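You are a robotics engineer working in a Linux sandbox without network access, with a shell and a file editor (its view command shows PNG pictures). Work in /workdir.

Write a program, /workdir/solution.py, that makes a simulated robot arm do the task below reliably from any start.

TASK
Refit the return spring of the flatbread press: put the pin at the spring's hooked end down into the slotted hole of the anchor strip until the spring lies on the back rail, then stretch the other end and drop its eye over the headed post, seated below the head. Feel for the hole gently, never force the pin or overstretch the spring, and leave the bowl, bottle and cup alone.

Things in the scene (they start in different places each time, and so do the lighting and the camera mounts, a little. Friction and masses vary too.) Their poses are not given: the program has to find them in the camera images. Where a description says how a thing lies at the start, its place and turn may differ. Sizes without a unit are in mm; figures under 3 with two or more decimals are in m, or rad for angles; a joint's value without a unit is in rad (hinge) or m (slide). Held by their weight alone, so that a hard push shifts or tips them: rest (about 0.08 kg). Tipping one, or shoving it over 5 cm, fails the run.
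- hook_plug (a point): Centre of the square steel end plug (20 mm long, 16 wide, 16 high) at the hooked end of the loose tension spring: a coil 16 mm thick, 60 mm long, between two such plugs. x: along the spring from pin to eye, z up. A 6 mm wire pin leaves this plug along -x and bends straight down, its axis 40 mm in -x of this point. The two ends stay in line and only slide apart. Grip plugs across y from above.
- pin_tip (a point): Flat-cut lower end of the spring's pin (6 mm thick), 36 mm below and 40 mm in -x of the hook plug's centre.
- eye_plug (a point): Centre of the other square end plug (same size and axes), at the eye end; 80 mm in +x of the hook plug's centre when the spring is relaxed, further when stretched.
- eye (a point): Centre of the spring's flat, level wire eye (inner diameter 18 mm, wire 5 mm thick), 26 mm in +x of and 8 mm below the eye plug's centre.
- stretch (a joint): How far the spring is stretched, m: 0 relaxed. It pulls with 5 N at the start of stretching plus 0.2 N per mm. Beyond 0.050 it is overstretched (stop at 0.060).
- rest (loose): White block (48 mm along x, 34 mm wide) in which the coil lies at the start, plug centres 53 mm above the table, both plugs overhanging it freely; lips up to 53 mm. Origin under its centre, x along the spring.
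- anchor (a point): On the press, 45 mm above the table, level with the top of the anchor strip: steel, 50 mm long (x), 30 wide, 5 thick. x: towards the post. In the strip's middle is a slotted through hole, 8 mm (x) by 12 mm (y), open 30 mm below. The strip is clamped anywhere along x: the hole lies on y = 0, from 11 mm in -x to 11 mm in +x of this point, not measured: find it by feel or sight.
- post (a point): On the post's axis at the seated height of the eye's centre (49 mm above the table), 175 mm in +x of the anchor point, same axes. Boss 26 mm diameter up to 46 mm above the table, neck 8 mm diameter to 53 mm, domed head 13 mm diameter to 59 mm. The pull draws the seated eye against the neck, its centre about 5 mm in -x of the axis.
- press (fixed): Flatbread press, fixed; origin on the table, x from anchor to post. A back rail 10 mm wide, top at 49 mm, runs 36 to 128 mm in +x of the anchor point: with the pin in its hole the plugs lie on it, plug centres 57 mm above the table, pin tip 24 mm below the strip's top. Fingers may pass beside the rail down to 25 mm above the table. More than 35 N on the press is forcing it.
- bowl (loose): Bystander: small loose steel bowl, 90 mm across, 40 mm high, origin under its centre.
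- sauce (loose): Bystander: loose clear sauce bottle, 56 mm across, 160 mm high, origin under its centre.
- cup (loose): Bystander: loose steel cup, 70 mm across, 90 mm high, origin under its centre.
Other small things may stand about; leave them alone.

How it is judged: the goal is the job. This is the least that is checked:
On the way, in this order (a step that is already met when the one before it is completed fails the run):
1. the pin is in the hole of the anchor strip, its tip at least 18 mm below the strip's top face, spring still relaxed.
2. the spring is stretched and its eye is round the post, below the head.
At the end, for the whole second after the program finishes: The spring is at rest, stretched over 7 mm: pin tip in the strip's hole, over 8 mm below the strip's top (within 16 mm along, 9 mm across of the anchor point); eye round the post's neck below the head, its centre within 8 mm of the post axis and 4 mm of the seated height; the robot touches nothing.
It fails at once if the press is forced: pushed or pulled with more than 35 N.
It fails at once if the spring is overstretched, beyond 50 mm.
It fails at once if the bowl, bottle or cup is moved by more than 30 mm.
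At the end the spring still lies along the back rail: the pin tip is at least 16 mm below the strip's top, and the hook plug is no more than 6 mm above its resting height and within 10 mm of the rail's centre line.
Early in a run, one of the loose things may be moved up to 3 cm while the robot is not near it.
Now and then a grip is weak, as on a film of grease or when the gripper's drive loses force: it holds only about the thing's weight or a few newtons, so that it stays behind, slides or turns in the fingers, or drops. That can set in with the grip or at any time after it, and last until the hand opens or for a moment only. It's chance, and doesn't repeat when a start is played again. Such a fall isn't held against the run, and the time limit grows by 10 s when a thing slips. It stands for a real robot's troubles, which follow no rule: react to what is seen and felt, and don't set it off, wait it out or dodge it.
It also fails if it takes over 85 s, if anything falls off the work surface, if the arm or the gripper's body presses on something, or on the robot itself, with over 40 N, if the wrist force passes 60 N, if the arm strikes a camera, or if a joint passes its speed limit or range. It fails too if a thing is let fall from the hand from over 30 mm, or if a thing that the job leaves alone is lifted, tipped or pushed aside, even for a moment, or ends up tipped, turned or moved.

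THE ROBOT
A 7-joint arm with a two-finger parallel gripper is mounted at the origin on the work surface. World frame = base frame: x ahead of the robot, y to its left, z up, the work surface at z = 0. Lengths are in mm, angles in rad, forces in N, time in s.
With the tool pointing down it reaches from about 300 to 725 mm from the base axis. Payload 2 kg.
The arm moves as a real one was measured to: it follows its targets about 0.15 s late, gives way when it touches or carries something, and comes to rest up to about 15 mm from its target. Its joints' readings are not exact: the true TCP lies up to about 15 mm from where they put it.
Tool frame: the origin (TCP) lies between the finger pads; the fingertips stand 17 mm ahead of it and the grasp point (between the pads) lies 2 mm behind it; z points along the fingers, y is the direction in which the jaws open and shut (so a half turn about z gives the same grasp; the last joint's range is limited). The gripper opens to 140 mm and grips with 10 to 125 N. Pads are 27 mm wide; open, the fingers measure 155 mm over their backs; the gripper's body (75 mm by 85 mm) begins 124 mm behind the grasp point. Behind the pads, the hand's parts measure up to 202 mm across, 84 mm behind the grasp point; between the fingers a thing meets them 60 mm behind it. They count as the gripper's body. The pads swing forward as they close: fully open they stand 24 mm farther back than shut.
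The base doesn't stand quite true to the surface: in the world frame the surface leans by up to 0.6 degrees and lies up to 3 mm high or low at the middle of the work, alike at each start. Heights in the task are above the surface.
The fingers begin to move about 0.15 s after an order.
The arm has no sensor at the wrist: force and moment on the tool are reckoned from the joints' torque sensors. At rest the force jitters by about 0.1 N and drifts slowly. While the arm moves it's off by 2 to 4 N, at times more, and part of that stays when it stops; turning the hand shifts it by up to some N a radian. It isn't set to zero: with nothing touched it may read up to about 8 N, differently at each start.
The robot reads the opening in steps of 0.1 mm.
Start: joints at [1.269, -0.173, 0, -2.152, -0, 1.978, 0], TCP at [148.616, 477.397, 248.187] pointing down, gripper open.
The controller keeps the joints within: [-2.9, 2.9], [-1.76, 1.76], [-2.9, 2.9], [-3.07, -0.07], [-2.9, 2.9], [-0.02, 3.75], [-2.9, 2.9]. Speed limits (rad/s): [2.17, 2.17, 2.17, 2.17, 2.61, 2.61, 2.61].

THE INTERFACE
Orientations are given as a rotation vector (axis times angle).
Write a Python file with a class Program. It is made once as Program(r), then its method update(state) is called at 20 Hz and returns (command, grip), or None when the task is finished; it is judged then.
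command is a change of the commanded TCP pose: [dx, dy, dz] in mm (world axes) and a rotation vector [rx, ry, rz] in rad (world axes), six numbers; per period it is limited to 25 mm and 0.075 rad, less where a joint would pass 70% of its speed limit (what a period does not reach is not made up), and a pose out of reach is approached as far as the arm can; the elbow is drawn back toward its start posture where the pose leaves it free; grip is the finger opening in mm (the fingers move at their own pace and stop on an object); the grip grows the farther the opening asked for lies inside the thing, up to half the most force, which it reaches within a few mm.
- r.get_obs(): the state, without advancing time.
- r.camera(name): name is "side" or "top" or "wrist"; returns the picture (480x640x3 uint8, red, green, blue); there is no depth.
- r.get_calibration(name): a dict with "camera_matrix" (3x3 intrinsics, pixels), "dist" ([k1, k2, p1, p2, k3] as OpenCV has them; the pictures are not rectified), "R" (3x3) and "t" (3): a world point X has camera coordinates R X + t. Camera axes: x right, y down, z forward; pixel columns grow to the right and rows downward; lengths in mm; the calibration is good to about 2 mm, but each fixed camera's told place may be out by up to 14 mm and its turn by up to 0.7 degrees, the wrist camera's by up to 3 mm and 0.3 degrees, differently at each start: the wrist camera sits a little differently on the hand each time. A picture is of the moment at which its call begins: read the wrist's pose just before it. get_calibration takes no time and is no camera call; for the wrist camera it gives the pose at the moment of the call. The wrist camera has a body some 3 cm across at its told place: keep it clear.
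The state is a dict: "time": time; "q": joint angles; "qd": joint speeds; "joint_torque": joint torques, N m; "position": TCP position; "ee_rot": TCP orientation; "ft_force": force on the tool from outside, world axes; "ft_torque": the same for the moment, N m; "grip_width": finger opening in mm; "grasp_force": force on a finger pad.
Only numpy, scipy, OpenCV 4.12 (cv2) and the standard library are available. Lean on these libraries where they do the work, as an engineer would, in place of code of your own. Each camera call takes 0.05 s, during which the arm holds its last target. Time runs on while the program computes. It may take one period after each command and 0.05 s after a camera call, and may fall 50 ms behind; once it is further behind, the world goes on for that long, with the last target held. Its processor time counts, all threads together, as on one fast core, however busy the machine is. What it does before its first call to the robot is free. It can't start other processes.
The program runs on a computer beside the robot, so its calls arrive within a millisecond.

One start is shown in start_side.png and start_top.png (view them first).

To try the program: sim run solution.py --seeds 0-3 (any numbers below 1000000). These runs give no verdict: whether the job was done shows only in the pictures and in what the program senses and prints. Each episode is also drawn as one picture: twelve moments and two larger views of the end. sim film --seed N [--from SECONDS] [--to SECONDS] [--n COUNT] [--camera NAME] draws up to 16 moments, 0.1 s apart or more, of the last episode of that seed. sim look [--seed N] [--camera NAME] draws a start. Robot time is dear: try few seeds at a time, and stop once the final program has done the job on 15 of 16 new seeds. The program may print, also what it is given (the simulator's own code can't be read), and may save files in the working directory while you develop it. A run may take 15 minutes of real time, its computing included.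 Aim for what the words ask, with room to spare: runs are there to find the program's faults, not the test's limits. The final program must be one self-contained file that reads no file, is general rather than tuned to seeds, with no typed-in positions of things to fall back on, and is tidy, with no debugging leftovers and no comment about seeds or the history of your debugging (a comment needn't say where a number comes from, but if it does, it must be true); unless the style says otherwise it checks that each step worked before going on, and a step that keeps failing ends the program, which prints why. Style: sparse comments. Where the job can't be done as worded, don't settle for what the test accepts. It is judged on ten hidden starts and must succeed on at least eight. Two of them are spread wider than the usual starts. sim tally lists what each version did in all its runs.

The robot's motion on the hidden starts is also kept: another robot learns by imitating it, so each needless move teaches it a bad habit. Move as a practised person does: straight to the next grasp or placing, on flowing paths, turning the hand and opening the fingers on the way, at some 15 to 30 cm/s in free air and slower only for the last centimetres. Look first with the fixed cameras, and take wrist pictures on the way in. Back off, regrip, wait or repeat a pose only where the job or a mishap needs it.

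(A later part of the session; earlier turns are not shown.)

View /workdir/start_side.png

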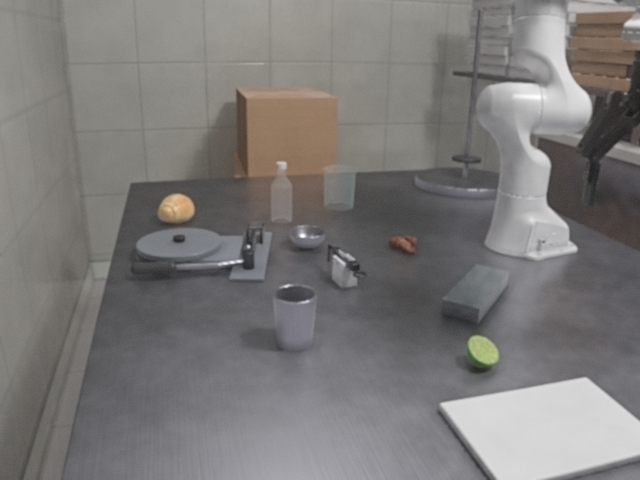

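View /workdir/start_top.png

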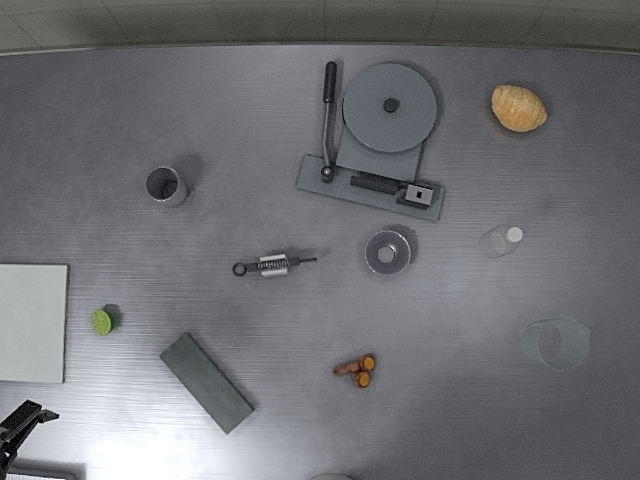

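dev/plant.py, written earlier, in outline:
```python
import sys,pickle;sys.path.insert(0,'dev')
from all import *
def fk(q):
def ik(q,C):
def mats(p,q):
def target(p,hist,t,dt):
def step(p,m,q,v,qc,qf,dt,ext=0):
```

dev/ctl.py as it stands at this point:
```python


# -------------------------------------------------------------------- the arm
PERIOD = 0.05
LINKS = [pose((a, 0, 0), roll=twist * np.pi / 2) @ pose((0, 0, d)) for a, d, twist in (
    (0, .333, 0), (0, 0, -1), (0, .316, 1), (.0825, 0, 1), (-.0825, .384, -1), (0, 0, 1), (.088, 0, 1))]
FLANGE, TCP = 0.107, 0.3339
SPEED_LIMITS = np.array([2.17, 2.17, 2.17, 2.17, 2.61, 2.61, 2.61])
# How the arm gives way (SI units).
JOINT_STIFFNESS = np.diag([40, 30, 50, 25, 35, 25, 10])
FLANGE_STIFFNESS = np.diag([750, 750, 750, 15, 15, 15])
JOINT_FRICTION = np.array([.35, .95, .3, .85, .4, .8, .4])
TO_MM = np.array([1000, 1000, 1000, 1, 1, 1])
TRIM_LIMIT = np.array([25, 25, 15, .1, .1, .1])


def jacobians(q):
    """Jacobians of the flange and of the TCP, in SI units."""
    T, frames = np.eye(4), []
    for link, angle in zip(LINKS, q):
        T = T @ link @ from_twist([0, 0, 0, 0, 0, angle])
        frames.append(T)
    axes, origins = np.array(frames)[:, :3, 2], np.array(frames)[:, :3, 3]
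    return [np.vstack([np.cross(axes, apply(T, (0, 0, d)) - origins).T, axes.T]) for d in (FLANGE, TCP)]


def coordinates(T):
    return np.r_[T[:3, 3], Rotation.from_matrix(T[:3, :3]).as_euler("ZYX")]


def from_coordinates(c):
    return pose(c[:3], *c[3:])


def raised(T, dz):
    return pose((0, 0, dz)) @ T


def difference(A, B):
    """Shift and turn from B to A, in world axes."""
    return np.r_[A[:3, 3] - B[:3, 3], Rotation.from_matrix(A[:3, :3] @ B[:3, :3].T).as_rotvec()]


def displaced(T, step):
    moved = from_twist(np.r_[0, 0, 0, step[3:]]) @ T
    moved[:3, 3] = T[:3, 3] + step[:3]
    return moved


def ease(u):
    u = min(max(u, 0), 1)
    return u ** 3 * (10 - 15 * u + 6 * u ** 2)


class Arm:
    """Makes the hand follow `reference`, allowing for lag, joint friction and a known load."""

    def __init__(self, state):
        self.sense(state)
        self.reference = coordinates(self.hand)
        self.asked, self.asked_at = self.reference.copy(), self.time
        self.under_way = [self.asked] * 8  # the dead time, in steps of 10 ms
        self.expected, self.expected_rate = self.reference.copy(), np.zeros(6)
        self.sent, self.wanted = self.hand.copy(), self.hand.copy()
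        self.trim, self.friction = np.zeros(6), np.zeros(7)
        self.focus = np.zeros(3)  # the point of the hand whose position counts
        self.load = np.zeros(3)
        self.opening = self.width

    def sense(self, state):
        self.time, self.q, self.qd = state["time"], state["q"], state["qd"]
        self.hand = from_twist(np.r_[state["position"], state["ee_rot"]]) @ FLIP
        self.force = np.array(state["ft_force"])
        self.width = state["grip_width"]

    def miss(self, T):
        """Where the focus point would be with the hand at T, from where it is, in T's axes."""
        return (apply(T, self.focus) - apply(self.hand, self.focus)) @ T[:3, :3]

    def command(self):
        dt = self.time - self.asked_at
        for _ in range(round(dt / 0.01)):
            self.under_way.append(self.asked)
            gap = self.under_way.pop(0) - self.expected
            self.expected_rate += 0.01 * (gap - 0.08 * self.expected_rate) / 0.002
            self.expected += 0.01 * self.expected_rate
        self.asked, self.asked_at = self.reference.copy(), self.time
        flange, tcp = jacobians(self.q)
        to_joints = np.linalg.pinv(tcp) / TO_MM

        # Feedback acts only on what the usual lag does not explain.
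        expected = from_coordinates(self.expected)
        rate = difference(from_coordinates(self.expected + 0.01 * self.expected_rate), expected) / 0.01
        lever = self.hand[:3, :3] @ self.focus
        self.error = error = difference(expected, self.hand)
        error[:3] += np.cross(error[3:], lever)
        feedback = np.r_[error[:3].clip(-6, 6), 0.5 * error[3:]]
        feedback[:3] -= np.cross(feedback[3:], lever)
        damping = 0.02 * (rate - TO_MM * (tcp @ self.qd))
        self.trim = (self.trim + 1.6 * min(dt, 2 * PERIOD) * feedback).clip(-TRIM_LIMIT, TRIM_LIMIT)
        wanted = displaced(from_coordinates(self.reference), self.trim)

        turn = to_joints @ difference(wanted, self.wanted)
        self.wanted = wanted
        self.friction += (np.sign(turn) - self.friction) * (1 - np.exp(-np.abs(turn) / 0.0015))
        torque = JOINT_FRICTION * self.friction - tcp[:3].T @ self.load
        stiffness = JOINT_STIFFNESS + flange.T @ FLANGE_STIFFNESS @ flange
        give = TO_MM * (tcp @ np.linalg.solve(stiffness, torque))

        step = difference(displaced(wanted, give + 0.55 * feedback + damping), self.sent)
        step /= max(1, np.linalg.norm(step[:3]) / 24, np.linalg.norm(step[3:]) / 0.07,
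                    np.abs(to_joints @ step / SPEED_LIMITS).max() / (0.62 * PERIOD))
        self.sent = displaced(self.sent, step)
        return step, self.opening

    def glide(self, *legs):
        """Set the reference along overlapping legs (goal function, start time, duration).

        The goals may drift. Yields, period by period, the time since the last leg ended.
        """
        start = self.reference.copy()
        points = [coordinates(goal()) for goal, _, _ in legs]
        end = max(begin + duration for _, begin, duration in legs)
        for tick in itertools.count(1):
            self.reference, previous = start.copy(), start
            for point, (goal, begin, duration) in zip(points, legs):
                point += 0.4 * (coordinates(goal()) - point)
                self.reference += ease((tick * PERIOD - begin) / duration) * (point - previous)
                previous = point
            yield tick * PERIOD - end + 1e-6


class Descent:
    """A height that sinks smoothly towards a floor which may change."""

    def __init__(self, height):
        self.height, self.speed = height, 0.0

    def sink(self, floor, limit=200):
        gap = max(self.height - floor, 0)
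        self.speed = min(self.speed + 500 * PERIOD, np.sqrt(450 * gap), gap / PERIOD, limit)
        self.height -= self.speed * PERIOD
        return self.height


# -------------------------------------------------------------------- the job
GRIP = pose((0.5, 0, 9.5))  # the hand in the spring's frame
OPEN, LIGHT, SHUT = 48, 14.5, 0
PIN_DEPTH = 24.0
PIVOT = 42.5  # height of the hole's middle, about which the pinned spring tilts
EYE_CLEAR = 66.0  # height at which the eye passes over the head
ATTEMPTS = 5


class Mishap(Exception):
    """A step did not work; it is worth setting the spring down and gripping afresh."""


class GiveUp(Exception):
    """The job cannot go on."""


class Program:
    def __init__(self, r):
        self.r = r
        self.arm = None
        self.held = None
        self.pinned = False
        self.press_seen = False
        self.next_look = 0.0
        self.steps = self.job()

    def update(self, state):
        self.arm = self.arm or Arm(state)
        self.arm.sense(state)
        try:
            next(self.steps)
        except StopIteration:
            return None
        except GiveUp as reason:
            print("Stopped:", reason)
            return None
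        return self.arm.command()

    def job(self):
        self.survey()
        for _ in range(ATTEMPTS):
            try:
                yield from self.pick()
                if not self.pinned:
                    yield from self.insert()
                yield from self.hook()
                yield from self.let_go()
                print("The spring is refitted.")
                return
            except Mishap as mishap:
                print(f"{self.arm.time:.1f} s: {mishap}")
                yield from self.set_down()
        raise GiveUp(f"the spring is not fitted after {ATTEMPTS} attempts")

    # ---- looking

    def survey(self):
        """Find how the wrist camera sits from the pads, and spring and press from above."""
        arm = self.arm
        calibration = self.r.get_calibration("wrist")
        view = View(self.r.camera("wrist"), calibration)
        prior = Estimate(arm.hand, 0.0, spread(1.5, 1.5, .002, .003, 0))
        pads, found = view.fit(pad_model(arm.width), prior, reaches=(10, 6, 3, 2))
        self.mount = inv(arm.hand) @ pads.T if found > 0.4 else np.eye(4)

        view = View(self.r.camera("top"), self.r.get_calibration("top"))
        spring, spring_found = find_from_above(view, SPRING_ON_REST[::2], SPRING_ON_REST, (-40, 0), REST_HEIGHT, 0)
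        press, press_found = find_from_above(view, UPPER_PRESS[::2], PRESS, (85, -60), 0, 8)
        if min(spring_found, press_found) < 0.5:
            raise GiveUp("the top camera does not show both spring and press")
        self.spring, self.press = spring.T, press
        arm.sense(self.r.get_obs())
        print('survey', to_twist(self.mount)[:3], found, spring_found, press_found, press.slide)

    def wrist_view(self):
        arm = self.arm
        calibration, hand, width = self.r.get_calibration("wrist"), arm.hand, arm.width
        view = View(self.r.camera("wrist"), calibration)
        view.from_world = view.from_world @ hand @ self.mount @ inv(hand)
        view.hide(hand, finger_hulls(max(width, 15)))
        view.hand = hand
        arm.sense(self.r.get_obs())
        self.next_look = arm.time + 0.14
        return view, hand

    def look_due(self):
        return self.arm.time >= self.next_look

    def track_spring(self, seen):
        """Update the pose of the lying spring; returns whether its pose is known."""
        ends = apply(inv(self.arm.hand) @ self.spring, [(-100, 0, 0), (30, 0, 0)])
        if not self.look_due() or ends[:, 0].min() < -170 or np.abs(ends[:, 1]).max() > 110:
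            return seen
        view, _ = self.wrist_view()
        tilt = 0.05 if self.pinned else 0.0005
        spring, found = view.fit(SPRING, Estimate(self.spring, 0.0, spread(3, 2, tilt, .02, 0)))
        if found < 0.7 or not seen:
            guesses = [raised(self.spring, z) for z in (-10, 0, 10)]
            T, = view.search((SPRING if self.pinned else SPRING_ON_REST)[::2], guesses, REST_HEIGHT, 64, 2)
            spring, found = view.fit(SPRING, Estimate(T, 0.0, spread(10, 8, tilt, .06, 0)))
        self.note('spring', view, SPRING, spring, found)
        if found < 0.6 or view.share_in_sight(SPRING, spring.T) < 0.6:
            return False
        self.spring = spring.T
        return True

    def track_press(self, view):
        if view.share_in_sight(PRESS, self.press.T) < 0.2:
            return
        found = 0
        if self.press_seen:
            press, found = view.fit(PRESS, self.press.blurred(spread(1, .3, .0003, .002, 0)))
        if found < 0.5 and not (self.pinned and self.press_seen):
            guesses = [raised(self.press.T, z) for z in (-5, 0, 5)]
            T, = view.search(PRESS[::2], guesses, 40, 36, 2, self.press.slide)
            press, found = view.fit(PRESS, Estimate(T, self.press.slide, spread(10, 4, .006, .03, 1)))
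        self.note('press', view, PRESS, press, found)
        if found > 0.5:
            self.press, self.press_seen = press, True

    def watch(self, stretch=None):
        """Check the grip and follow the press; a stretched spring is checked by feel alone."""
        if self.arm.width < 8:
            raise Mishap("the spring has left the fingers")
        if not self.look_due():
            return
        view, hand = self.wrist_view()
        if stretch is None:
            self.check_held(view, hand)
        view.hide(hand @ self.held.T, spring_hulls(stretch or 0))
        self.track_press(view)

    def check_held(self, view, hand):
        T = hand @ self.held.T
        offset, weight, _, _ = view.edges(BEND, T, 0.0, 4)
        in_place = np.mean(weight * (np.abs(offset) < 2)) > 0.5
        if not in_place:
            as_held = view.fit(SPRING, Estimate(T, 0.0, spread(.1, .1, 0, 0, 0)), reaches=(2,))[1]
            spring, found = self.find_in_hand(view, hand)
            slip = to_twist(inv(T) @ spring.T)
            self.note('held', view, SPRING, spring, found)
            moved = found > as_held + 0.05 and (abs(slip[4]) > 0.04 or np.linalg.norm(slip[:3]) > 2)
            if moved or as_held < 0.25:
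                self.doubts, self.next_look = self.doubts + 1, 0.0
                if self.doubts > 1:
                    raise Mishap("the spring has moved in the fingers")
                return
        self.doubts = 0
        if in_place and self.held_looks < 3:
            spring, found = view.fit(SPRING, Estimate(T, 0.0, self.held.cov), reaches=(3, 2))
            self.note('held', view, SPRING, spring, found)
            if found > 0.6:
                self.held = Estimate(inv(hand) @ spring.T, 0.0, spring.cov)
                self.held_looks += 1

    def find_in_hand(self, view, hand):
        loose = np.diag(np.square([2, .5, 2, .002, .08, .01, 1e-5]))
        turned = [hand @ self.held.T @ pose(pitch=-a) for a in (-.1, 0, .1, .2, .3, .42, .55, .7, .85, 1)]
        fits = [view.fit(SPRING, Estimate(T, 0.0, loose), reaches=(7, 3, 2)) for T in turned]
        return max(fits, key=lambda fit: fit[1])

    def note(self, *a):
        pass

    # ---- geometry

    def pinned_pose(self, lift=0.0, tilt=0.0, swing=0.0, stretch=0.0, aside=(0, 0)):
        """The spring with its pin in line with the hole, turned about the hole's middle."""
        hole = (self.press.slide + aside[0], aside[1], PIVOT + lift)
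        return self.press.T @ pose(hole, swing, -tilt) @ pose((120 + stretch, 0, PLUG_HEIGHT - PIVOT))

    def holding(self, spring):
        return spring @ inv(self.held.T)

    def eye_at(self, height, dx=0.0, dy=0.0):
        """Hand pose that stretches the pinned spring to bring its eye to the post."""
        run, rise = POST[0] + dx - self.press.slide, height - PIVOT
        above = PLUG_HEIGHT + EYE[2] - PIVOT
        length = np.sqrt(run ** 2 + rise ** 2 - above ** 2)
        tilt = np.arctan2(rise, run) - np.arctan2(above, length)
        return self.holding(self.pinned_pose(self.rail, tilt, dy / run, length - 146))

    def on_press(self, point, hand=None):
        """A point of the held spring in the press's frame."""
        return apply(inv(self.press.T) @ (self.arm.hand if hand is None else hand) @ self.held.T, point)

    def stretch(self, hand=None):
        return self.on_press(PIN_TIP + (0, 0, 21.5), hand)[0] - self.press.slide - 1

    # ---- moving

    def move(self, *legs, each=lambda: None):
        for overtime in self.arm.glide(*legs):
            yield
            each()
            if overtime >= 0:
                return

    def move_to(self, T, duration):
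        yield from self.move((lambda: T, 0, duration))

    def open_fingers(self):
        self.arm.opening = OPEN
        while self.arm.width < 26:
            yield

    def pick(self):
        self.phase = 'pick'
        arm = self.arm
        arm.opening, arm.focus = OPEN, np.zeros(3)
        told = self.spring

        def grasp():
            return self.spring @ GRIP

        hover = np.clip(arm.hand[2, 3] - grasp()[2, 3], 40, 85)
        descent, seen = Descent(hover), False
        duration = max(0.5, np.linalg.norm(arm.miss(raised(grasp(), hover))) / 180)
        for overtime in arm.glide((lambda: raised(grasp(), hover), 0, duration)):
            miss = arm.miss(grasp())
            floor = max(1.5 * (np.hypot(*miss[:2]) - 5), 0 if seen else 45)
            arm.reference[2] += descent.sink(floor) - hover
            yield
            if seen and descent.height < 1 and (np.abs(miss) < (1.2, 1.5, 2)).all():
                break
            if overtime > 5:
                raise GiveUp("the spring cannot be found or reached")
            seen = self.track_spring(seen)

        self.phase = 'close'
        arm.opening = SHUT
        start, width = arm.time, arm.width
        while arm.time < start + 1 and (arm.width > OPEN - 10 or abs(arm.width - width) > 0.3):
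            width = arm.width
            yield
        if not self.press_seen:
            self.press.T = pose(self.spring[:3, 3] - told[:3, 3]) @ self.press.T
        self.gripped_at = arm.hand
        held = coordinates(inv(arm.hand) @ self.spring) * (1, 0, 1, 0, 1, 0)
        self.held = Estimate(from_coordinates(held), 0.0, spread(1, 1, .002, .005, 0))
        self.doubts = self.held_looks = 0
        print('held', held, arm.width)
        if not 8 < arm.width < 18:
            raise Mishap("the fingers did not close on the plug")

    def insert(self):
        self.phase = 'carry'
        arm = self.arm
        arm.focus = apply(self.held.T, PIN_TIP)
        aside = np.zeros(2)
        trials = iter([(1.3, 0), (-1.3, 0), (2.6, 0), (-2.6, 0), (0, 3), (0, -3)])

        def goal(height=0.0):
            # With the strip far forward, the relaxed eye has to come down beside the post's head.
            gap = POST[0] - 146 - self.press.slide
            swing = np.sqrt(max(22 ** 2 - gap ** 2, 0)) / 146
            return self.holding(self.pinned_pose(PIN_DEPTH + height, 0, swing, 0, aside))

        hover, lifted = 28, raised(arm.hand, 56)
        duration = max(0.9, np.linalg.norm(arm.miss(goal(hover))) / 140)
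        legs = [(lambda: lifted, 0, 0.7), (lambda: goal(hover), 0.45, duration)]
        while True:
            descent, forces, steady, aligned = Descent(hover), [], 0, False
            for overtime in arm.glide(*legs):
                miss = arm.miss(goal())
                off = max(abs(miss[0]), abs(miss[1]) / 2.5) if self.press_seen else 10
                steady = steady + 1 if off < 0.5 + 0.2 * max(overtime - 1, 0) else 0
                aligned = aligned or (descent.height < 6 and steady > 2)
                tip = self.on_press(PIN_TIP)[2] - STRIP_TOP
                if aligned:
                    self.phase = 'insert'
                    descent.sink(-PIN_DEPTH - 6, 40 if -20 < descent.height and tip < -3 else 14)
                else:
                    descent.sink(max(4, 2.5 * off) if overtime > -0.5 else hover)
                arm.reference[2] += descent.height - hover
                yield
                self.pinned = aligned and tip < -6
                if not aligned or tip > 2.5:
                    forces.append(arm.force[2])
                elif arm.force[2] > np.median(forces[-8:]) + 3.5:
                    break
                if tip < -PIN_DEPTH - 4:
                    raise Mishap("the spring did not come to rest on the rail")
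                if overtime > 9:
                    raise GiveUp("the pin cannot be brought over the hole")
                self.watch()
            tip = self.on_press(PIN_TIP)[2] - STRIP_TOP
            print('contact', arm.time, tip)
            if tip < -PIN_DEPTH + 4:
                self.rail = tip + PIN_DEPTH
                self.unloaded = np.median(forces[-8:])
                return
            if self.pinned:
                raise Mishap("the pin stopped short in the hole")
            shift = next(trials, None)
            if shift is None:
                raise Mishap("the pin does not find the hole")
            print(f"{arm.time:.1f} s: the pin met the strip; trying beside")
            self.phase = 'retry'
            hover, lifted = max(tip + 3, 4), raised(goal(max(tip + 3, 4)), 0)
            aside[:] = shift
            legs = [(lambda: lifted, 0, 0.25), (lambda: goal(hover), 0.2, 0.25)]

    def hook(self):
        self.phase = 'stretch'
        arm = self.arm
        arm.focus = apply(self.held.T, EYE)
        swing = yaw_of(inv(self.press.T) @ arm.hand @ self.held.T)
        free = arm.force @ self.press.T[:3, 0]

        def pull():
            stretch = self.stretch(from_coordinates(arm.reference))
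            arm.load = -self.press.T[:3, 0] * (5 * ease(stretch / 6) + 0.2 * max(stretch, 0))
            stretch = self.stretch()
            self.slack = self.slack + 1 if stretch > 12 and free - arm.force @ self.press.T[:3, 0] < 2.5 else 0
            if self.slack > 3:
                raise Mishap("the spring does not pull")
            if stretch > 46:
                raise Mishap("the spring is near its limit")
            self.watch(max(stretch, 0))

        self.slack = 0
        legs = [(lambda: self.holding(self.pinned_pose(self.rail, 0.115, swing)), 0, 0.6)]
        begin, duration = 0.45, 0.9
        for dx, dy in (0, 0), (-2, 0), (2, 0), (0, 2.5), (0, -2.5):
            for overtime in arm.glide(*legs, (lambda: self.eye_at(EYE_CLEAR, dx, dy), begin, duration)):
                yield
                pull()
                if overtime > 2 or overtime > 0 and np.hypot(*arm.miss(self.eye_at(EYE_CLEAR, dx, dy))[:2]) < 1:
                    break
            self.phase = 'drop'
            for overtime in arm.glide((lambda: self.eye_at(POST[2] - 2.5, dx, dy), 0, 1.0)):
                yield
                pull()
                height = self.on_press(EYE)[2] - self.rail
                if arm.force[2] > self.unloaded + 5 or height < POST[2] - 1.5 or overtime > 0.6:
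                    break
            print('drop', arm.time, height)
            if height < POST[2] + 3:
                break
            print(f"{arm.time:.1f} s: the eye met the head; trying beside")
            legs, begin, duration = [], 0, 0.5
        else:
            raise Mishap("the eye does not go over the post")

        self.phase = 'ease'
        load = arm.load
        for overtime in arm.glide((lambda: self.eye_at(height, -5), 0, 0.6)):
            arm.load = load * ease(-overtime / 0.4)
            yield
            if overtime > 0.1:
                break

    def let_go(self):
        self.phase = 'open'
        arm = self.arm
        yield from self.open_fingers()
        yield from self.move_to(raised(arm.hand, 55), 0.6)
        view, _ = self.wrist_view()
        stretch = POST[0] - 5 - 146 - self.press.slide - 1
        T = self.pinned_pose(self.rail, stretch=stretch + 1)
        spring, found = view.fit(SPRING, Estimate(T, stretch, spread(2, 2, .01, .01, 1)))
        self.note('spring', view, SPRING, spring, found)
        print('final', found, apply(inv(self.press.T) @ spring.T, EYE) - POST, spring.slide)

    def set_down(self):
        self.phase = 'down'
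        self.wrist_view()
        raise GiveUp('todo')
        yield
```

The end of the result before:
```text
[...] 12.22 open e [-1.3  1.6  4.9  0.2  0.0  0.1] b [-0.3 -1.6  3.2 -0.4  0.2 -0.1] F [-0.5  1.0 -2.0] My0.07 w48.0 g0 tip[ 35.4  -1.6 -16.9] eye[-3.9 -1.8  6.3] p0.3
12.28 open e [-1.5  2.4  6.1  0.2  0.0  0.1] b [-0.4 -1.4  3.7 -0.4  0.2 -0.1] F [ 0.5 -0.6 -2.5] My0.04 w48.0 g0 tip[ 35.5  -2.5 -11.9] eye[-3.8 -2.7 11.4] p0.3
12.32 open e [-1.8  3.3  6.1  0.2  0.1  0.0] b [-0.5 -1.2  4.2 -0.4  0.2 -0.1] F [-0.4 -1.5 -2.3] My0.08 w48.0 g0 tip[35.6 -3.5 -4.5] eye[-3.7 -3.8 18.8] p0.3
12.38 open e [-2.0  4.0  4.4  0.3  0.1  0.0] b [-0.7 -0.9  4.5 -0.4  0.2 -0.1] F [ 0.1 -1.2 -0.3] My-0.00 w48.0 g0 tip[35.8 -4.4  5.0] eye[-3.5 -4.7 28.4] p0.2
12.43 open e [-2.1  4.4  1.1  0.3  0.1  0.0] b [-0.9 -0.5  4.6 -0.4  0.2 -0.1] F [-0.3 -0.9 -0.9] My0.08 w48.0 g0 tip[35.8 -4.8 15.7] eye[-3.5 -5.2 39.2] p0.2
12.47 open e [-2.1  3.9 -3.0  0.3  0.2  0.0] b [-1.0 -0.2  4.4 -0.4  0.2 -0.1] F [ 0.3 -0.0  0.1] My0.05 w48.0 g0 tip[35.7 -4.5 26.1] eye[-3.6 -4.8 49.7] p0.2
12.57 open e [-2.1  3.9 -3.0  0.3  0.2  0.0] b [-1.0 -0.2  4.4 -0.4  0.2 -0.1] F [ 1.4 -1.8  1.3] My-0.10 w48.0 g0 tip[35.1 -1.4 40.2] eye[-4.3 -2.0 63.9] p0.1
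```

```bash
cd /workdir; python3 - <<'E'
s=open('dev/ctl.py').read()
s=s.replace("        self.trim = (self.trim + 1.6 * min(dt, 2 * PERIOD) * feedback).clip(-TRIM_LIMIT, TRIM_LIMIT)\n",
"""        gain = np.interp(np.linalg.norm(rate[:3]), (20, 60), (3, 1.5))
        self.trim = (self.trim + gain * min(dt, 2 * PERIOD) * feedback).clip(-TRIM_LIMIT, TRIM_LIMIT)
""")
s=s.replace("print('contact', arm.time, tip)","print('contact', arm.time, self.on_press(PIN_TIP) - (self.press.slide, 0, 45), self.xlog if hasattr(self,'xlog') else '')")
s=s.replace("if tip < -PIN_DEPTH + 4:","if tip < -PIN_DEPTH + 7:").replace("40 if -20 < descent.height and tip < -3","40 if -17 < descent.height and tip < -3")
s=s.replace("        self.wrist_view()\n        raise GiveUp('todo')","        self.arm.load = np.zeros(3)\n        for _ in range(4):\n            self.wrist_view()\n            yield\n        raise GiveUp('todo')")
open('dev/ctl.py','w').write(s)
E
cat dev/vis.py dev/ctl.py dev/log.py > dev/all.py; sim run dev/all.py --seeds 4-9 | grep -v drawn
```

```text
seed 4: ran (14.62 s, 0.12 s of it while the program computed)
  peaks (forces smoothed over 0.04 s; joint_speed as a share of its limit): {'wrist_N': 11.23, 'joint_speed': 0.5}
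  printed:
    survey [-0.43  0.26 -1.86] 0.8003557234899121 0.9078236374307418 0.8966640020625674 2.985536611596443
    held [-0.72  0.   -9.81 -0.    0.    0.  ] 12.42
    contact 8.375 [ -0.39   1.29 -23.18] 
    drop 11.725 48.42279513859935
    final 0.6003782750535931 [-4.64 -1.47  0.44] 21.52409990649134
    The spring is refitted.
    log 30096
seed 5: ran (15.08 s, 0.13 s of it while the program computed)
  peaks (forces smoothed over 0.04 s; joint_speed as a share of its limit): {'wrist_N': 13.07, 'joint_speed': 0.27}
  printed:
    survey [-2.18  0.67 -1.2 ] 0.8202395070450935 0.8742783971826598 0.8532984127335802 -9.6874163925792
    held [-1.67  0.   -9.23 -0.    0.   -0.  ] 12.42
    contact 8.8333 [ -0.97  -0.1  -20.5 ] 
    drop 12.1833 47.27837319687952
    final 0.5152306029482622 [-6.12 -1.04  2.01] 30.874299086939846
    The spring is refitted.
    log 16507
seed 6: ran (6.69 s, 0.14 s of it while the program computed)
  peaks (forces smoothed over 0.04 s; joint_speed as a share of its limit): {'wrist_N': 1.86, 'joint_speed': 0.45}
  printed:
    survey [0.41 1.02 2.36] 0.8829370270373782 0.9583163672883064 0.9313754750449236 10.234663316199992
    held [-1.    0.   -8.99 -0.    0.01  0.  ] 12.535
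    5.0 s: the spring did not come to rest on the rail
    Stopped: todo
    log 2588
seed 7: ran (7.24 s, 0.14 s of it while the program computed)
  peaks (forces smoothed over 0.04 s; joint_speed as a share of its limit): {'wrist_N': 2.52, 'joint_speed': 0.29}
  printed:
    survey [ 0.23 -0.34  0.62] 0.9386469085523134 0.991340378068569 0.7678043852808207 -5.583398223643539
    held [-1.    0.   -9.76 -0.    0.01 -0.  ] 12.42
    5.5 s: the spring did not come to rest on the rail
    Stopped: todo
    log 21483
seed 8: ran (5.83 s, 0.13 s of it while the program computed)
  peaks (forces smoothed over 0.04 s; joint_speed as a share of its limit): {'wrist_N': 2.32, 'joint_speed': 0.24}
  printed:
    survey [ 1.04 -0.67  0.54] 0.8221909001870528 0.9906648552723041 0.74222697132901 7.438237292084855
    held [-2.37 -0.   -9.09 -0.    0.   -0.  ] 12.42
    4.1 s: the spring did not come to rest on the rail
    Stopped: todo
    log 8037
seed 9: ran (10.02 s, 0.12 s of it while the program computed)
  peaks (forces smoothed over 0.04 s; joint_speed as a share of its limit): {'wrist_N': 3.38, 'joint_speed': 0.28}
  printed:
    survey [-0.24  1.23  0.33] 0.835313742502397 0.9718554461817198 0.8513086632545374 4.262079672051914
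    held [  0.74   0.   -10.11  -0.    -0.     0.  ] 12.305
    8.3 s: the spring has moved in the fingers
    Stopped: todo
    log 31206
6 run
```

```bash
cd /workdir; python3 dev/show.py 31206 n 5.5 30;python3 dev/show.py 31206 l 6.5 30 | awk 'NR%2'; python3 dev/show.py 8037 l 2.6 4;python3 dev/show.py 8037 n 2 4; python3 dev/show.py 31206 i 0 0 12,22,26,27,28,29
```

View /tmp/z.png

```text
14 5.67 carry held [ 2.05  0.09 -9.75 -0.17  0.06 -0.02] 0.0 0.95
15 5.88 carry held [ 2.05  0.07 -9.72 -0.18  0.08 -0.02] 0.0 0.95
16 6.08 carry held [ 2.04  0.09 -9.69 -0.16  0.03 -0.02] 0.0 0.95
17 6.28 carry held [ 1.97  0.09 -9.75 -0.15 -0.17 -0.00] 0.0 0.93
18 6.47 carry held [ 2.08  0.06 -9.75 -0.15  0.05 -0.00] -0.0 0.95
19 6.67 carry held [ 2.04  0.08 -9.71 -0.15  0.05 -0.01] 0.0 0.94
19 6.67 carry press [585.47  -0.15   3.77 100.08  -0.02   0.18] 4.0 0.93
20 6.88 carry held [ 2.14  0.11 -9.74 -0.15  0.18 -0.02] 0.0 0.93
20 6.88 carry press [585.70   0.24   4.04 100.02  -0.06   0.17] 4.1 0.91
21 7.08 carry held [ 2.14  0.19 -9.69 -0.08  0.11 -0.01] 0.0 0.97
21 7.08 carry press [585.75   0.04   4.60 100.20  -0.03   0.20] 4.2 0.90
22 7.28 carry held [ 2.14  0.12 -9.61 -0.12  0.05 -0.00] -0.0 0.94
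22 7.28 carry press [585.76  -0.07   5.19 100.09   0.12   0.21] 4.1 0.93
23 7.47 carry held [  1.79   0.26 -13.08   0.04   1.12  -0.00] -0.0 0.73
23 7.47 carry press [585.86  -0.27   5.59  99.93   0.17   0.15] 4.0 0.90
24 7.58 carry held [ 2.13 -0.24 -9.38 -0.16 -0.05  0.00] -0.0 0.69
24 7.58 carry press [585.87  -0.35   5.91  99.85   0.17   0.11] 4.1 0.85
25 7.78 carry held [ 2.09 -0.04 -9.96 -0.16 -0.04 -0.01] -0.0 0.84
25 7.78 carry press [585.63  -0.61   6.28  99.74   0.21   0.06] 4.0 0.79
26 7.97 carry held [ 2.13 -0.02 -9.78 -0.13  0.10 -0.01] -0.0 0.78
26 7.97 carry press [585.52  -0.55   6.40  99.65   0.25   0.01] 4.0 0.80
27 8.18 carry held [-0.49  0.01 -9.13  0.19 -5.02 -0.02] 0.0 0.84
27 8.18 carry press [585.35  -0.47   6.29  99.63   0.27  -0.01] 4.0 0.82
28 8.28 carry held [-0.43  0.05 -8.67  0.20 -5.03 -0.01] 0.0 0.83
6.53 carry e [ 3.1 -1.7 -1.0  0.2 -0.1  0.6] b [ 0.4 -3.2  2.5 -0.4  0.0 -0.2] F [-3.5  0.8 -3.3] My-0.00 w12.3 g62 tip[-137.7  163.8   30.4] eye[-171.5  112.9   54.2] p0.1
6.62 carry e [ 0.8 -1.7 -1.0  0.3 -0.1  0.6] b [ 0.6 -3.4  2.4 -0.3  0.0 -0.1] F [-0.5  1.3 -2.4] My-0.12 w12.3 g62 tip[-127.3  152.7   30.4] eye[-160.1  104.9   54.1] p0.1
6.78 carry e [ 2.5 -2.3 -0.8  0.4 -0.1  0.8] b [ 1.0 -3.9  2.2 -0.3  0.0 -0.0] F [-0.5  2.4 -1.8] My-0.13 w12.3 g62 tip[-109.6  136.7   28.6] eye[-141.2   93.2   52.5] p0.0
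6.92 carry e [ 2.1 -1.9 -0.5  0.5 -0.1  0.9] b [ 1.2 -4.1  2.1 -0.2  0.0  0.1] F [-2.4  1.9 -3.0] My-0.02 w12.3 g62 tip[-93.4 114.8  28.2] eye[-123.0   77.9   51.9] p0.1
7.03 carry e [-0.5 -0.5 -0.5  0.5 -0.1  0.6] b [ 1.1 -4.2  2.0 -0.2  0.1  0.1] F [-1.1  1.2 -4.0] My-0.30 w12.3 g62 tip[-80.2  98.6  28.3] eye[-108.7   66.7   52.1] p0.1
7.17 carry e [ 1.1 -1.4 -0.4  0.4 -0.1  0.7] b [ 1.1 -4.5  2.0 -0.1  0.1  0.2] F [-0.5  0.2 -2.1] My-0.21 w12.3 g62 tip[-61.7  75.5  27.7] eye[-88.5  50.6  51.5] p0.0
7.33 carry e [ 0.9 -0.9  0.1  0.3 -0.1  0.6] b [ 1.0 -4.6  2.0 -0.1  0.0  0.3] F [-1.7  1.6 -3.1] My-0.09 w12.3 g62 tip[-45.4  54.5  26.7] eye[-71.4  36.5  50.9] p-0.1
7.42 carry e [-0.6  0.7  0.2  0.3 -0.1  0.4] b [ 0.8 -4.6  2.1 -0.1  0.0  0.3] F [ 0.9  1.2 -3.0] My-0.20 w12.3 g62 tip[-34.4  41.1  26.9] eye[-60.0  27.4  51.1] p-0.1
7.62 carry e [-1.0  1.3  0.6  0.1 -0.0  0.2] b [ 0.5 -4.3  2.3 -0.1  0.0  0.3] F [ 1.0  1.4 -3.6] My-0.22 w12.3 g62 tip[-16.7  19.7  26.4] eye[-41.8  13.3  50.6] p-0.1
7.72 carry e [-1.8  2.5  1.0  0.0 -0.0 -0.0] b [ 0.2 -4.0  2.4 -0.1  0.0  0.3] F [ 0.9  0.9 -2.8] My-0.16 w12.3 g62 tip[-11.2  12.8  26.2] eye[-36.2   8.5  50.3] p-0.0
7.88 carry e [ 1.1  0.7  1.3 -0.1  0.0  0.0] b [ 0.3 -3.8  2.8 -0.1  0.0  0.3] F [ 0.2  1.6 -3.4] My-0.14 w12.3 g62 tip[-6.3  5.4 26.0] eye[-31.3   3.7  50.2] p-0.1
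8.03 carry e [-0.2  1.4 -1.1 -0.0  0.1 -0.1] b [ 0.3 -3.4  2.7 -0.1  0.0  0.3] F [-1.2  0.9 -2.8] My-0.09 w12.3 g62 tip[-1.4  0.2 25.8] eye[-26.5   0.2  50.2] p-0.2
8.12 carry e [-1.4 -0.4 -1.1 -0.3  0.1 -0.2] b [ 0.1 -3.4  2.4 -0.1  0.1  0.3] F [ 0.4  1.6 -2.3] My-0.18 w12.3 g62 tip[  0.9   0.7  21.7] eye[-24.2   1.1  46.1] p-0.2
8.38 down e [-0.7  0.5  3.8 -0.5  0.1 -0.2] b [-0.2 -3.3  3.3 -0.2  0.1  0.3] F [ 0.3  1.1 -2.9] My-0.16 w12.3 g62 tip[ 0.7 -0.6  4.6] eye[-24.4  -0.2  28.8] p-0.1
8.57 down e [-0.7  2.0  2.8 -0.3  0.1 -0.3] b [-0.7 -2.5  5.6 -0.3  0.1  0.2] F [ 1.8  1.2 -3.8] My-0.26 w12.3 g62 tip[ 0.8 -2.1  4.2] eye[-24.3  -1.5  28.4] p-0.1
8.72 down e [-0.9  3.7 -0.9  0.1  0.1 -0.3] b [-0.9 -1.5  5.2 -0.3  0.1  0.1] F [ 0.7  0.1 -2.5] My-0.08 w12.3 g62 tip[ 1.0 -4.1  9.3] eye[-24.1  -3.3  33.6] p-0.1
2.68 pick e [ 2.8  1.2  0.1  0.0 -0.3  0.0] b [ 3.0 -1.1 -0.6  0.2  0.0  0.0] F [ 0.4  0.2  2.5] My0.19 w48.0 g0 
2.73 pick e [ 2.5  0.7  0.9  0.0 -0.3 -0.0] b [ 3.1 -1.0 -0.5  0.2  0.0  0.0] F [-0.4  0.4  1.7] My0.24 w48.0 g0 
2.78 pick e [ 2.1  0.7  3.1  0.0 -0.4 -0.0] b [ 3.3 -1.0 -0.3  0.2 -0.0  0.0] F [ 0.3  0.3  2.2] My0.27 w48.0 g0 
2.88 pick e [ 0.1 -0.3  1.2  0.0 -0.4 -0.1] b [ 3.3 -1.0 -0.1  0.2 -0.0  0.0] F [ 0.5  0.6  1.3] My0.23 w48.0 g0 
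2.93 pick e [-0.7 -0.3  0.3  0.0 -0.4 -0.1] b [ 3.3 -1.0 -0.1  0.2 -0.1  0.0] F [-0.2  0.8  1.9] My0.18 w48.0 g0 
2.98 pick e [-0.8  0.3  1.2  0.0 -0.4 -0.1] b [ 3.2 -1.0  0.0  0.2 -0.1  0.0] F [ 1.3  0.3  2.3] My0.21 w48.0 g0 
3.08 pick e [-0.6  1.4  0.4 -0.0 -0.4 -0.1] b [ 3.1 -0.8  0.1  0.2 -0.1  0.0] F [-0.5  1.3  2.8] My0.21 w48.0 g0 
3.13 pick e [-0.3  1.4  0.9 -0.1 -0.4 -0.1] b [ 3.1 -0.7  0.2  0.2 -0.1  0.0] F [ 0.3  1.0  1.3] My0.20 w48.0 g0 
3.18 pick e [ 0.1  1.2  2.5 -0.1 -0.5 -0.1] b [ 3.1 -0.6  0.4  0.1 -0.1  0.0] F [-0.0  0.5  2.2] My0.28 w48.0 g0 
3.28 pick e [-0.4  0.5  1.9 -0.1 -0.4 -0.1] b [ 3.0 -0.6  0.6  0.1 -0.2 -0.0] F [-1.0 -0.2  1.6] My0.20 w48.0 g0 
3.33 pick e [-0.9 -0.0  1.4 -0.1 -0.4 -0.2] b [ 2.9 -0.6  0.8  0.1 -0.2 -0.0] F [ 0.8  0.8  1.3] My0.15 w48.0 g0 
3.38 pick e [-1.2 -0.3  1.5 -0.1 -0.3 -0.2] b [ 2.8 -0.6  0.9  0.1 -0.2 -0.0] F [-0.5  1.5  2.5] My0.25 w48.0 g0 
3.48 pick e [-1.1  0.0  0.3 -0.0 -0.3 -0.2] b [ 2.6 -0.6  1.0  0.1 -0.2 -0.0] F [-0.1  0.7  2.5] My0.19 w48.0 g0 
3.53 pick e [-0.8  0.3  0.2 -0.1 -0.2 -0.1] b [ 2.5 -0.5  1.0  0.1 -0.2 -0.1] F [ 0.4  0.7  1.5] My0.17 w48.0 g0 
3.58 close e [-0.4  0.5  0.7 -0.1 -0.2 -0.1] b [ 2.4 -0.5  1.1  0.1 -0.3 -0.1] F [-0.9  0.4  1.1] My0.17 w48.0 g0 
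3.63 close e [-0.2  0.6  1.0 -0.1 -0.2 -0.0] b [ 2.4 -0.4  1.3  0.1 -0.3 -0.1] F [ 0.6  0.9  1.1] My0.18 w48.0 g0 
3.68 close e [-0.3  0.4  1.3 -0.1 -0.1 -0.0] b [ 2.3 -0.3  1.5  0.1 -0.3 -0.1] F [ 0.9  0.2  1.4] My0.19 w48.0 g0 
3.73 close e [-0.8  0.1  1.3 -0.2 -0.1 -0.1] b [ 2.2 -0.3  1.7  0.1 -0.3 -0.1] F [ 1.2 -0.4  1.9] My0.19 w48.0 g0 
3.78 close e [-1.4 -0.2  1.3 -0.2  0.0 -0.1] b [ 2.0 -0.3  1.8  0.1 -0.3 -0.1] F [ 1.0  0.3  2.0] My0.20 w38.1 g0 
3.83 close e [-1.8 -0.5  1.4 -0.2  0.0 -0.1] b [ 1.8 -0.4  2.1  0.1 -0.3 -0.1] F [ 0.5  0.4  1.6] My0.17 w25.6 g0 
3.88 close e [-2.0 -0.6  1.3 -0.2  0.1 -0.1] b [ 1.5 -0.5  2.2  0.1 -0.3 -0.1] F [ 0.2  1.5  6.6] My0.27 w13.8 g36 
3.93 close e [-2.1 -0.4  0.5 -0.2  0.2 -0.1] b [ 1.2 -0.6  2.3  0.0 -0.3 -0.1] F [ 1.5  0.2  0.6] My0.04 w12.4 g62 
3.98 carry e [-2.0 -0.4  0.8 -0.2  0.2 -0.1] b [ 0.9 -0.6  2.4  0.0 -0.2 -0.1] F [ 0.7 -0.0  0.4] My0.09 w12.4 g62 tip[148.1 153.8 -25.3] eye[98.5 67.8 -1.1] p-0.1
2 2.03 pick spring [543.19 244.58  63.20  62.80   0.00  -0.01] 0.0 0.70
3 2.23 pick spring [542.64 244.15  62.23  63.07   0.00  -0.01] 0.0 0.76
4 2.43 pick spring [542.36 243.10  61.16  63.11   0.00  -0.01] -0.0 0.81
5 2.63 pick spring [541.60 242.68  60.27  63.17   0.00  -0.01] 0.0 0.87
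6 2.83 pick spring [540.76 243.18  60.38  63.28   0.00  -0.01] 0.0 0.84
7 3.03 pick spring [540.11 243.58  60.20  63.35   0.00  -0.01] 0.0 0.87
8 3.23 pick spring [539.61 244.16  60.29  63.37   0.00  -0.01] 0.0 0.84
9 3.43 pick spring [539.35 244.33  60.53  63.41   0.00  -0.01] 0.0 0.84
```

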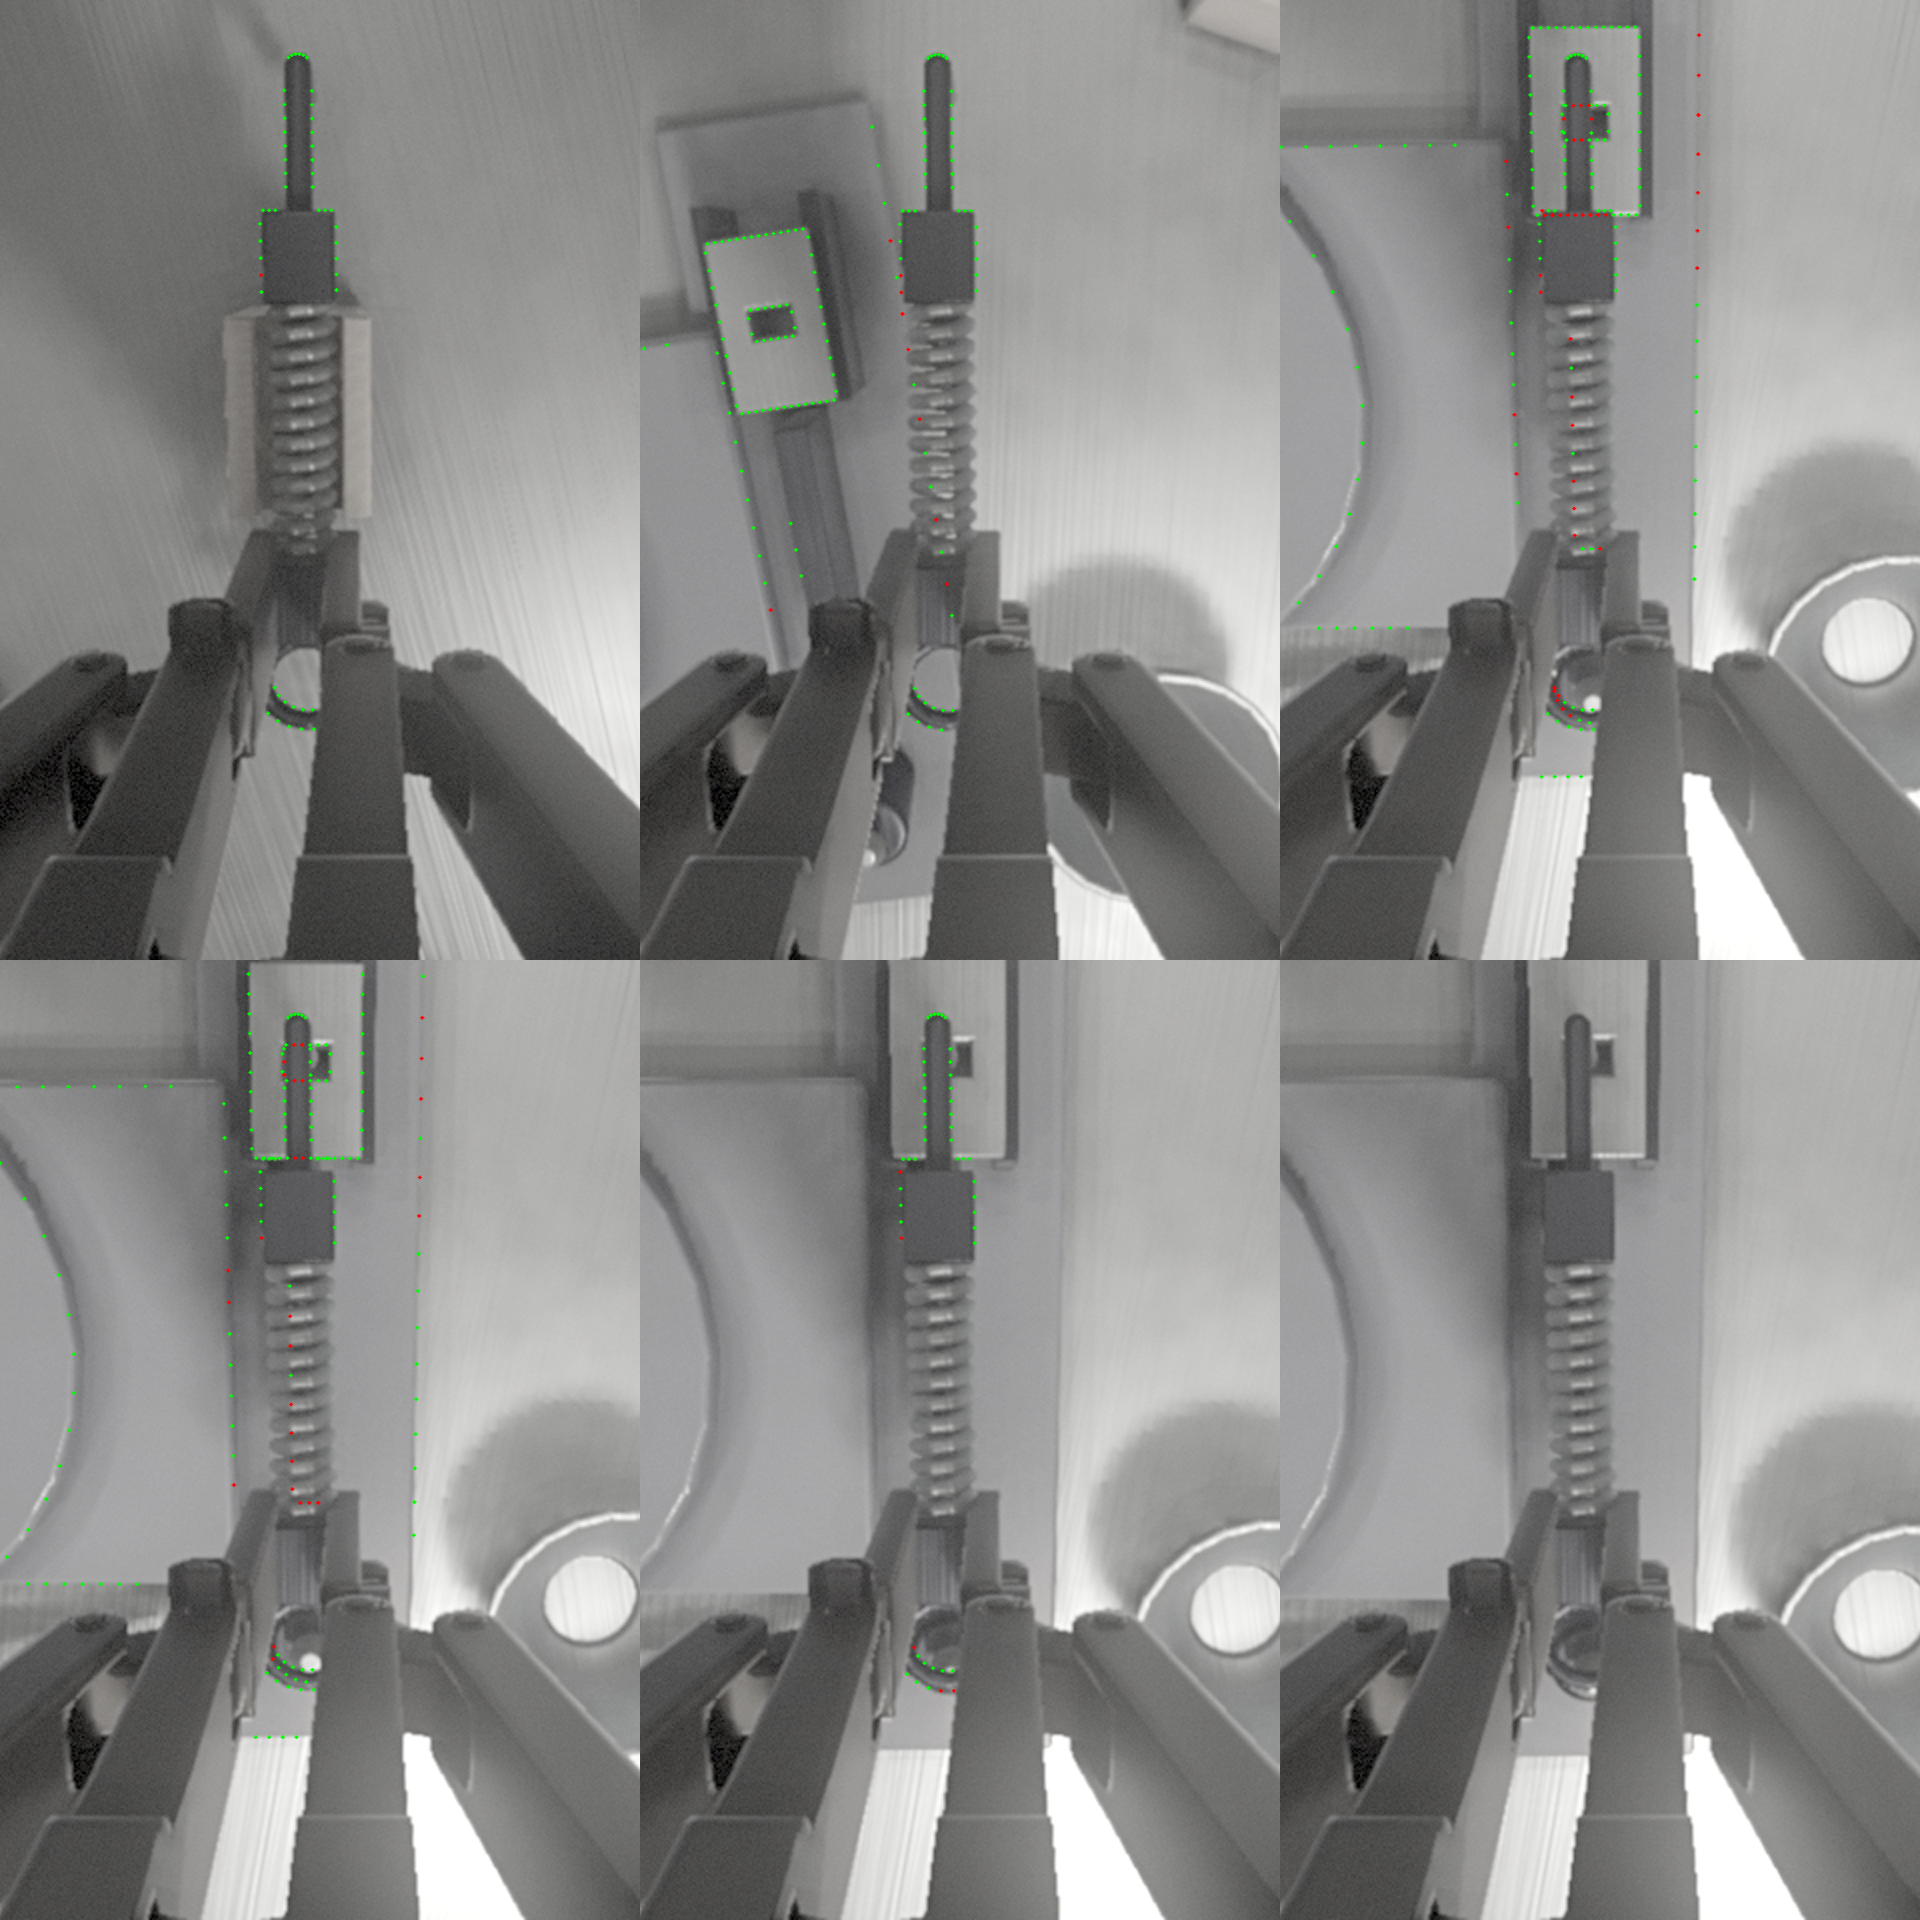

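```bash
cd /workdir; for k in 30096 16507 2588 21483 8037 31206 1863; do python3 dev/show.py $k n | grep held | head -2; done; python3 - <<'E'
import sys;sys.path.insert(0,'dev')
from plant import *
np.set_printoptions(precision=2,floatmode='fixed',sign=' ')
for k,t0,t1 in((8037,2.4,4.1),(1863,6.3,8.0)):
  L=pickle.load(open(f'data/r{k}.pkl','rb'))[0];C=from_twist(np.r_[L[0]['st']['position'],L[0]['st']['ee_rot']])
  for i,x in enumerate(L[:-1]):
    C=displaced(C,x['out'][0]);q=x['st']['q']
    if t0<x['t']<t1 and i%2: print('%.2f'%x['t'],np.degrees(q),np.degrees(ik(q,C)-q),x['err'][:3]@x['hand'][:3,:3])
E
```

```text
11 3.83 carry held [-0.48  0.12 -9.23 -0.37  0.27 -0.01] 0.0 0.87
12 4.03 carry held [-0.46  0.06 -9.25 -0.42  0.27 -0.02] 0.0 0.85
11 4.73 carry held [-1.42  0.22 -8.88 -0.26  0.21 -0.01] 0.0 0.83
12 4.93 carry held [-1.42  0.18 -8.89 -0.29  0.20 -0.02] 0.0 0.84
9 4.89 carry held [ 0.87 -0.02 -8.03 -0.28  0.75  0.00] -0.0 0.97
10 4.03 carry held [-2.20 -0.28 -8.47 -0.11  0.19 -0.01] 0.0 0.87
11 5.08 carry held [ 2.02  0.12 -9.57 -0.16  0.38 -0.01] 0.0 0.97
12 5.28 carry held [ 2.06  0.10 -9.71 -0.17  0.20 -0.02] 0.0 0.97
10 4.33 carry held [ 0.53 -0.13 -8.70 -0.47 -0.33 -0.01] 0.0 0.91
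11 4.53 carry held [ 0.51 -0.23 -8.77 -0.54 -0.33 -0.02] 0.0 0.91
2.53 [  44.69    8.32  -19.04 -115.30    3.04  123.64  -39.40] [-1.43  4.32 -0.22  1.77  2.70  2.33 -3.52] [-1.29  0.94 -4.39]
2.68 [  43.64   10.00  -19.04 -114.69    3.69  123.96  -40.59] [-1.21  3.99  0.19  0.36  2.85  4.39 -3.22] [ 2.82  1.20  0.12]
2.78 [  42.53   12.36  -18.67 -114.64    4.53  126.01  -41.71] [-0.94  2.77  0.45 -0.18  2.49  3.98 -2.65] [ 2.07  0.73  3.06]
2.93 [  41.50   14.27  -17.84 -114.65    5.14  127.86  -42.29] [-0.84  1.81  0.54 -1.08  2.20  4.05 -2.47] [-0.65 -0.25  0.26]
3.08 [  40.83   15.31  -17.31 -114.71    5.43  128.89  -42.63] [-0.62  1.46  0.69 -1.71  2.10  4.49 -2.20] [-0.63  1.40  0.44]
3.18 [  39.85   16.49  -16.35 -115.41    5.74  130.70  -42.98] [-0.47  0.73  0.66 -1.30  1.72  3.52 -1.79] [ 0.10  1.19  2.48]
3.33 [  39.20   17.17  -15.44 -115.99    5.82  132.11  -42.99] [-0.59  0.43  0.52 -1.02  1.56  2.85 -1.74] [-0.91 -0.01  1.39]
3.48 [  38.83   17.43  -14.97 -116.22    5.82  132.69  -42.99] [-0.58  0.25  0.49 -1.08  1.48  2.70 -1.69] [-1.10  0.02  0.35]
3.58 [  38.10   17.71  -14.28 -116.54    5.82  133.39  -43.00] [-0.30 -0.67  0.38 -1.23  1.04  2.03 -1.17] [-0.41  0.50  0.66]
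3.68 [  37.70   17.76  -13.87 -116.68    5.82  133.64  -42.99] [-0.06 -1.03  0.16 -1.30  0.53  1.76 -0.46] [-0.34  0.40  1.26]
3.78 [  37.39   17.76  -13.47 -116.69    5.82  133.74  -43.00] [ 0.08 -1.24 -0.11 -1.46 -0.03  1.65  0.12] [-1.37 -0.22  1.33]
3.88 [  37.13   17.74  -13.17 -116.69    5.82  133.78  -43.00] [ 0.22 -1.36 -0.31 -1.57 -0.48  1.56  0.56] [-1.96 -0.60  1.28]
3.98 [  36.82   17.59  -12.93 -116.74    5.82  133.78  -42.99] [ 0.41 -1.29 -0.42 -1.46 -0.92  1.13  1.03] [-2.04 -0.37  0.78]
6.42 [  19.95   11.54  -15.00 -119.58    2.72  130.45  -89.94] [-0.41  0.27  0.29 -1.03  1.41  3.17 -1.73] [ 0.43 -0.54  1.15]
6.58 [  19.51   11.95  -14.59 -119.89    2.79  131.21  -90.02] [-0.29 -0.69  0.29 -1.38  1.20  2.71 -1.53] [ 0.81  0.14  2.41]
6.67 [  18.87   12.18  -13.94 -120.03    2.80  131.80  -90.04] [-0.23 -0.90  0.27 -1.48  1.01  2.45 -1.39] [ 0.51  0.99  1.80]
6.83 [  18.39   12.18  -13.38 -120.16    2.80  132.03  -90.04] [-0.24 -1.10  0.20 -1.77  0.85  2.59 -1.32] [-0.36  1.35  0.90]
6.97 [  18.10   12.18  -13.06 -120.37    2.80  132.28  -90.04] [-0.20 -1.07  0.14 -1.68  0.65  2.59 -1.13] [-0.78  0.63  1.54]
7.08 [  17.56   12.18  -12.54 -120.67    2.80  132.68  -90.04] [-0.15 -0.79  0.15 -1.30  0.51  2.40 -1.03] [-0.63  0.32  1.81]
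7.22 [  17.07   12.18  -12.05 -120.81    2.80  132.95  -90.04] [-0.03 -0.70  0.06 -1.34  0.05  2.46 -0.62] [-0.87  0.57  1.05]
7.38 [  16.82   12.18  -11.76 -120.92    2.80  133.12  -90.04] [-0.06 -0.30  0.03 -1.24  0.01  2.72 -0.61] [-1.48  0.39  0.88]
7.47 [  16.42   12.18  -11.34 -121.20    2.80  133.47  -90.04] [-0.11  0.10  0.06 -1.09  0.14  2.92 -0.74] [-1.63 -0.04  1.00]
7.62 [  15.93   12.24  -10.86 -121.59    2.80  134.04  -90.04] [-0.10  0.55  0.09 -0.83  0.12  3.03 -0.76] [-1.49 -0.63 -0.67]
7.78 [  15.62   12.45  -10.55 -121.81    2.80  134.50  -90.04] [-0.06  0.69  0.08 -0.76  0.06  3.11 -0.58] [-1.41 -0.91 -0.02]
7.88 [  15.17   13.01  -10.06 -122.00    2.80  135.29  -90.04] [-0.05  0.37  0.06 -0.74 -0.01  2.79 -0.56] [-1.43 -0.63  1.16]
```

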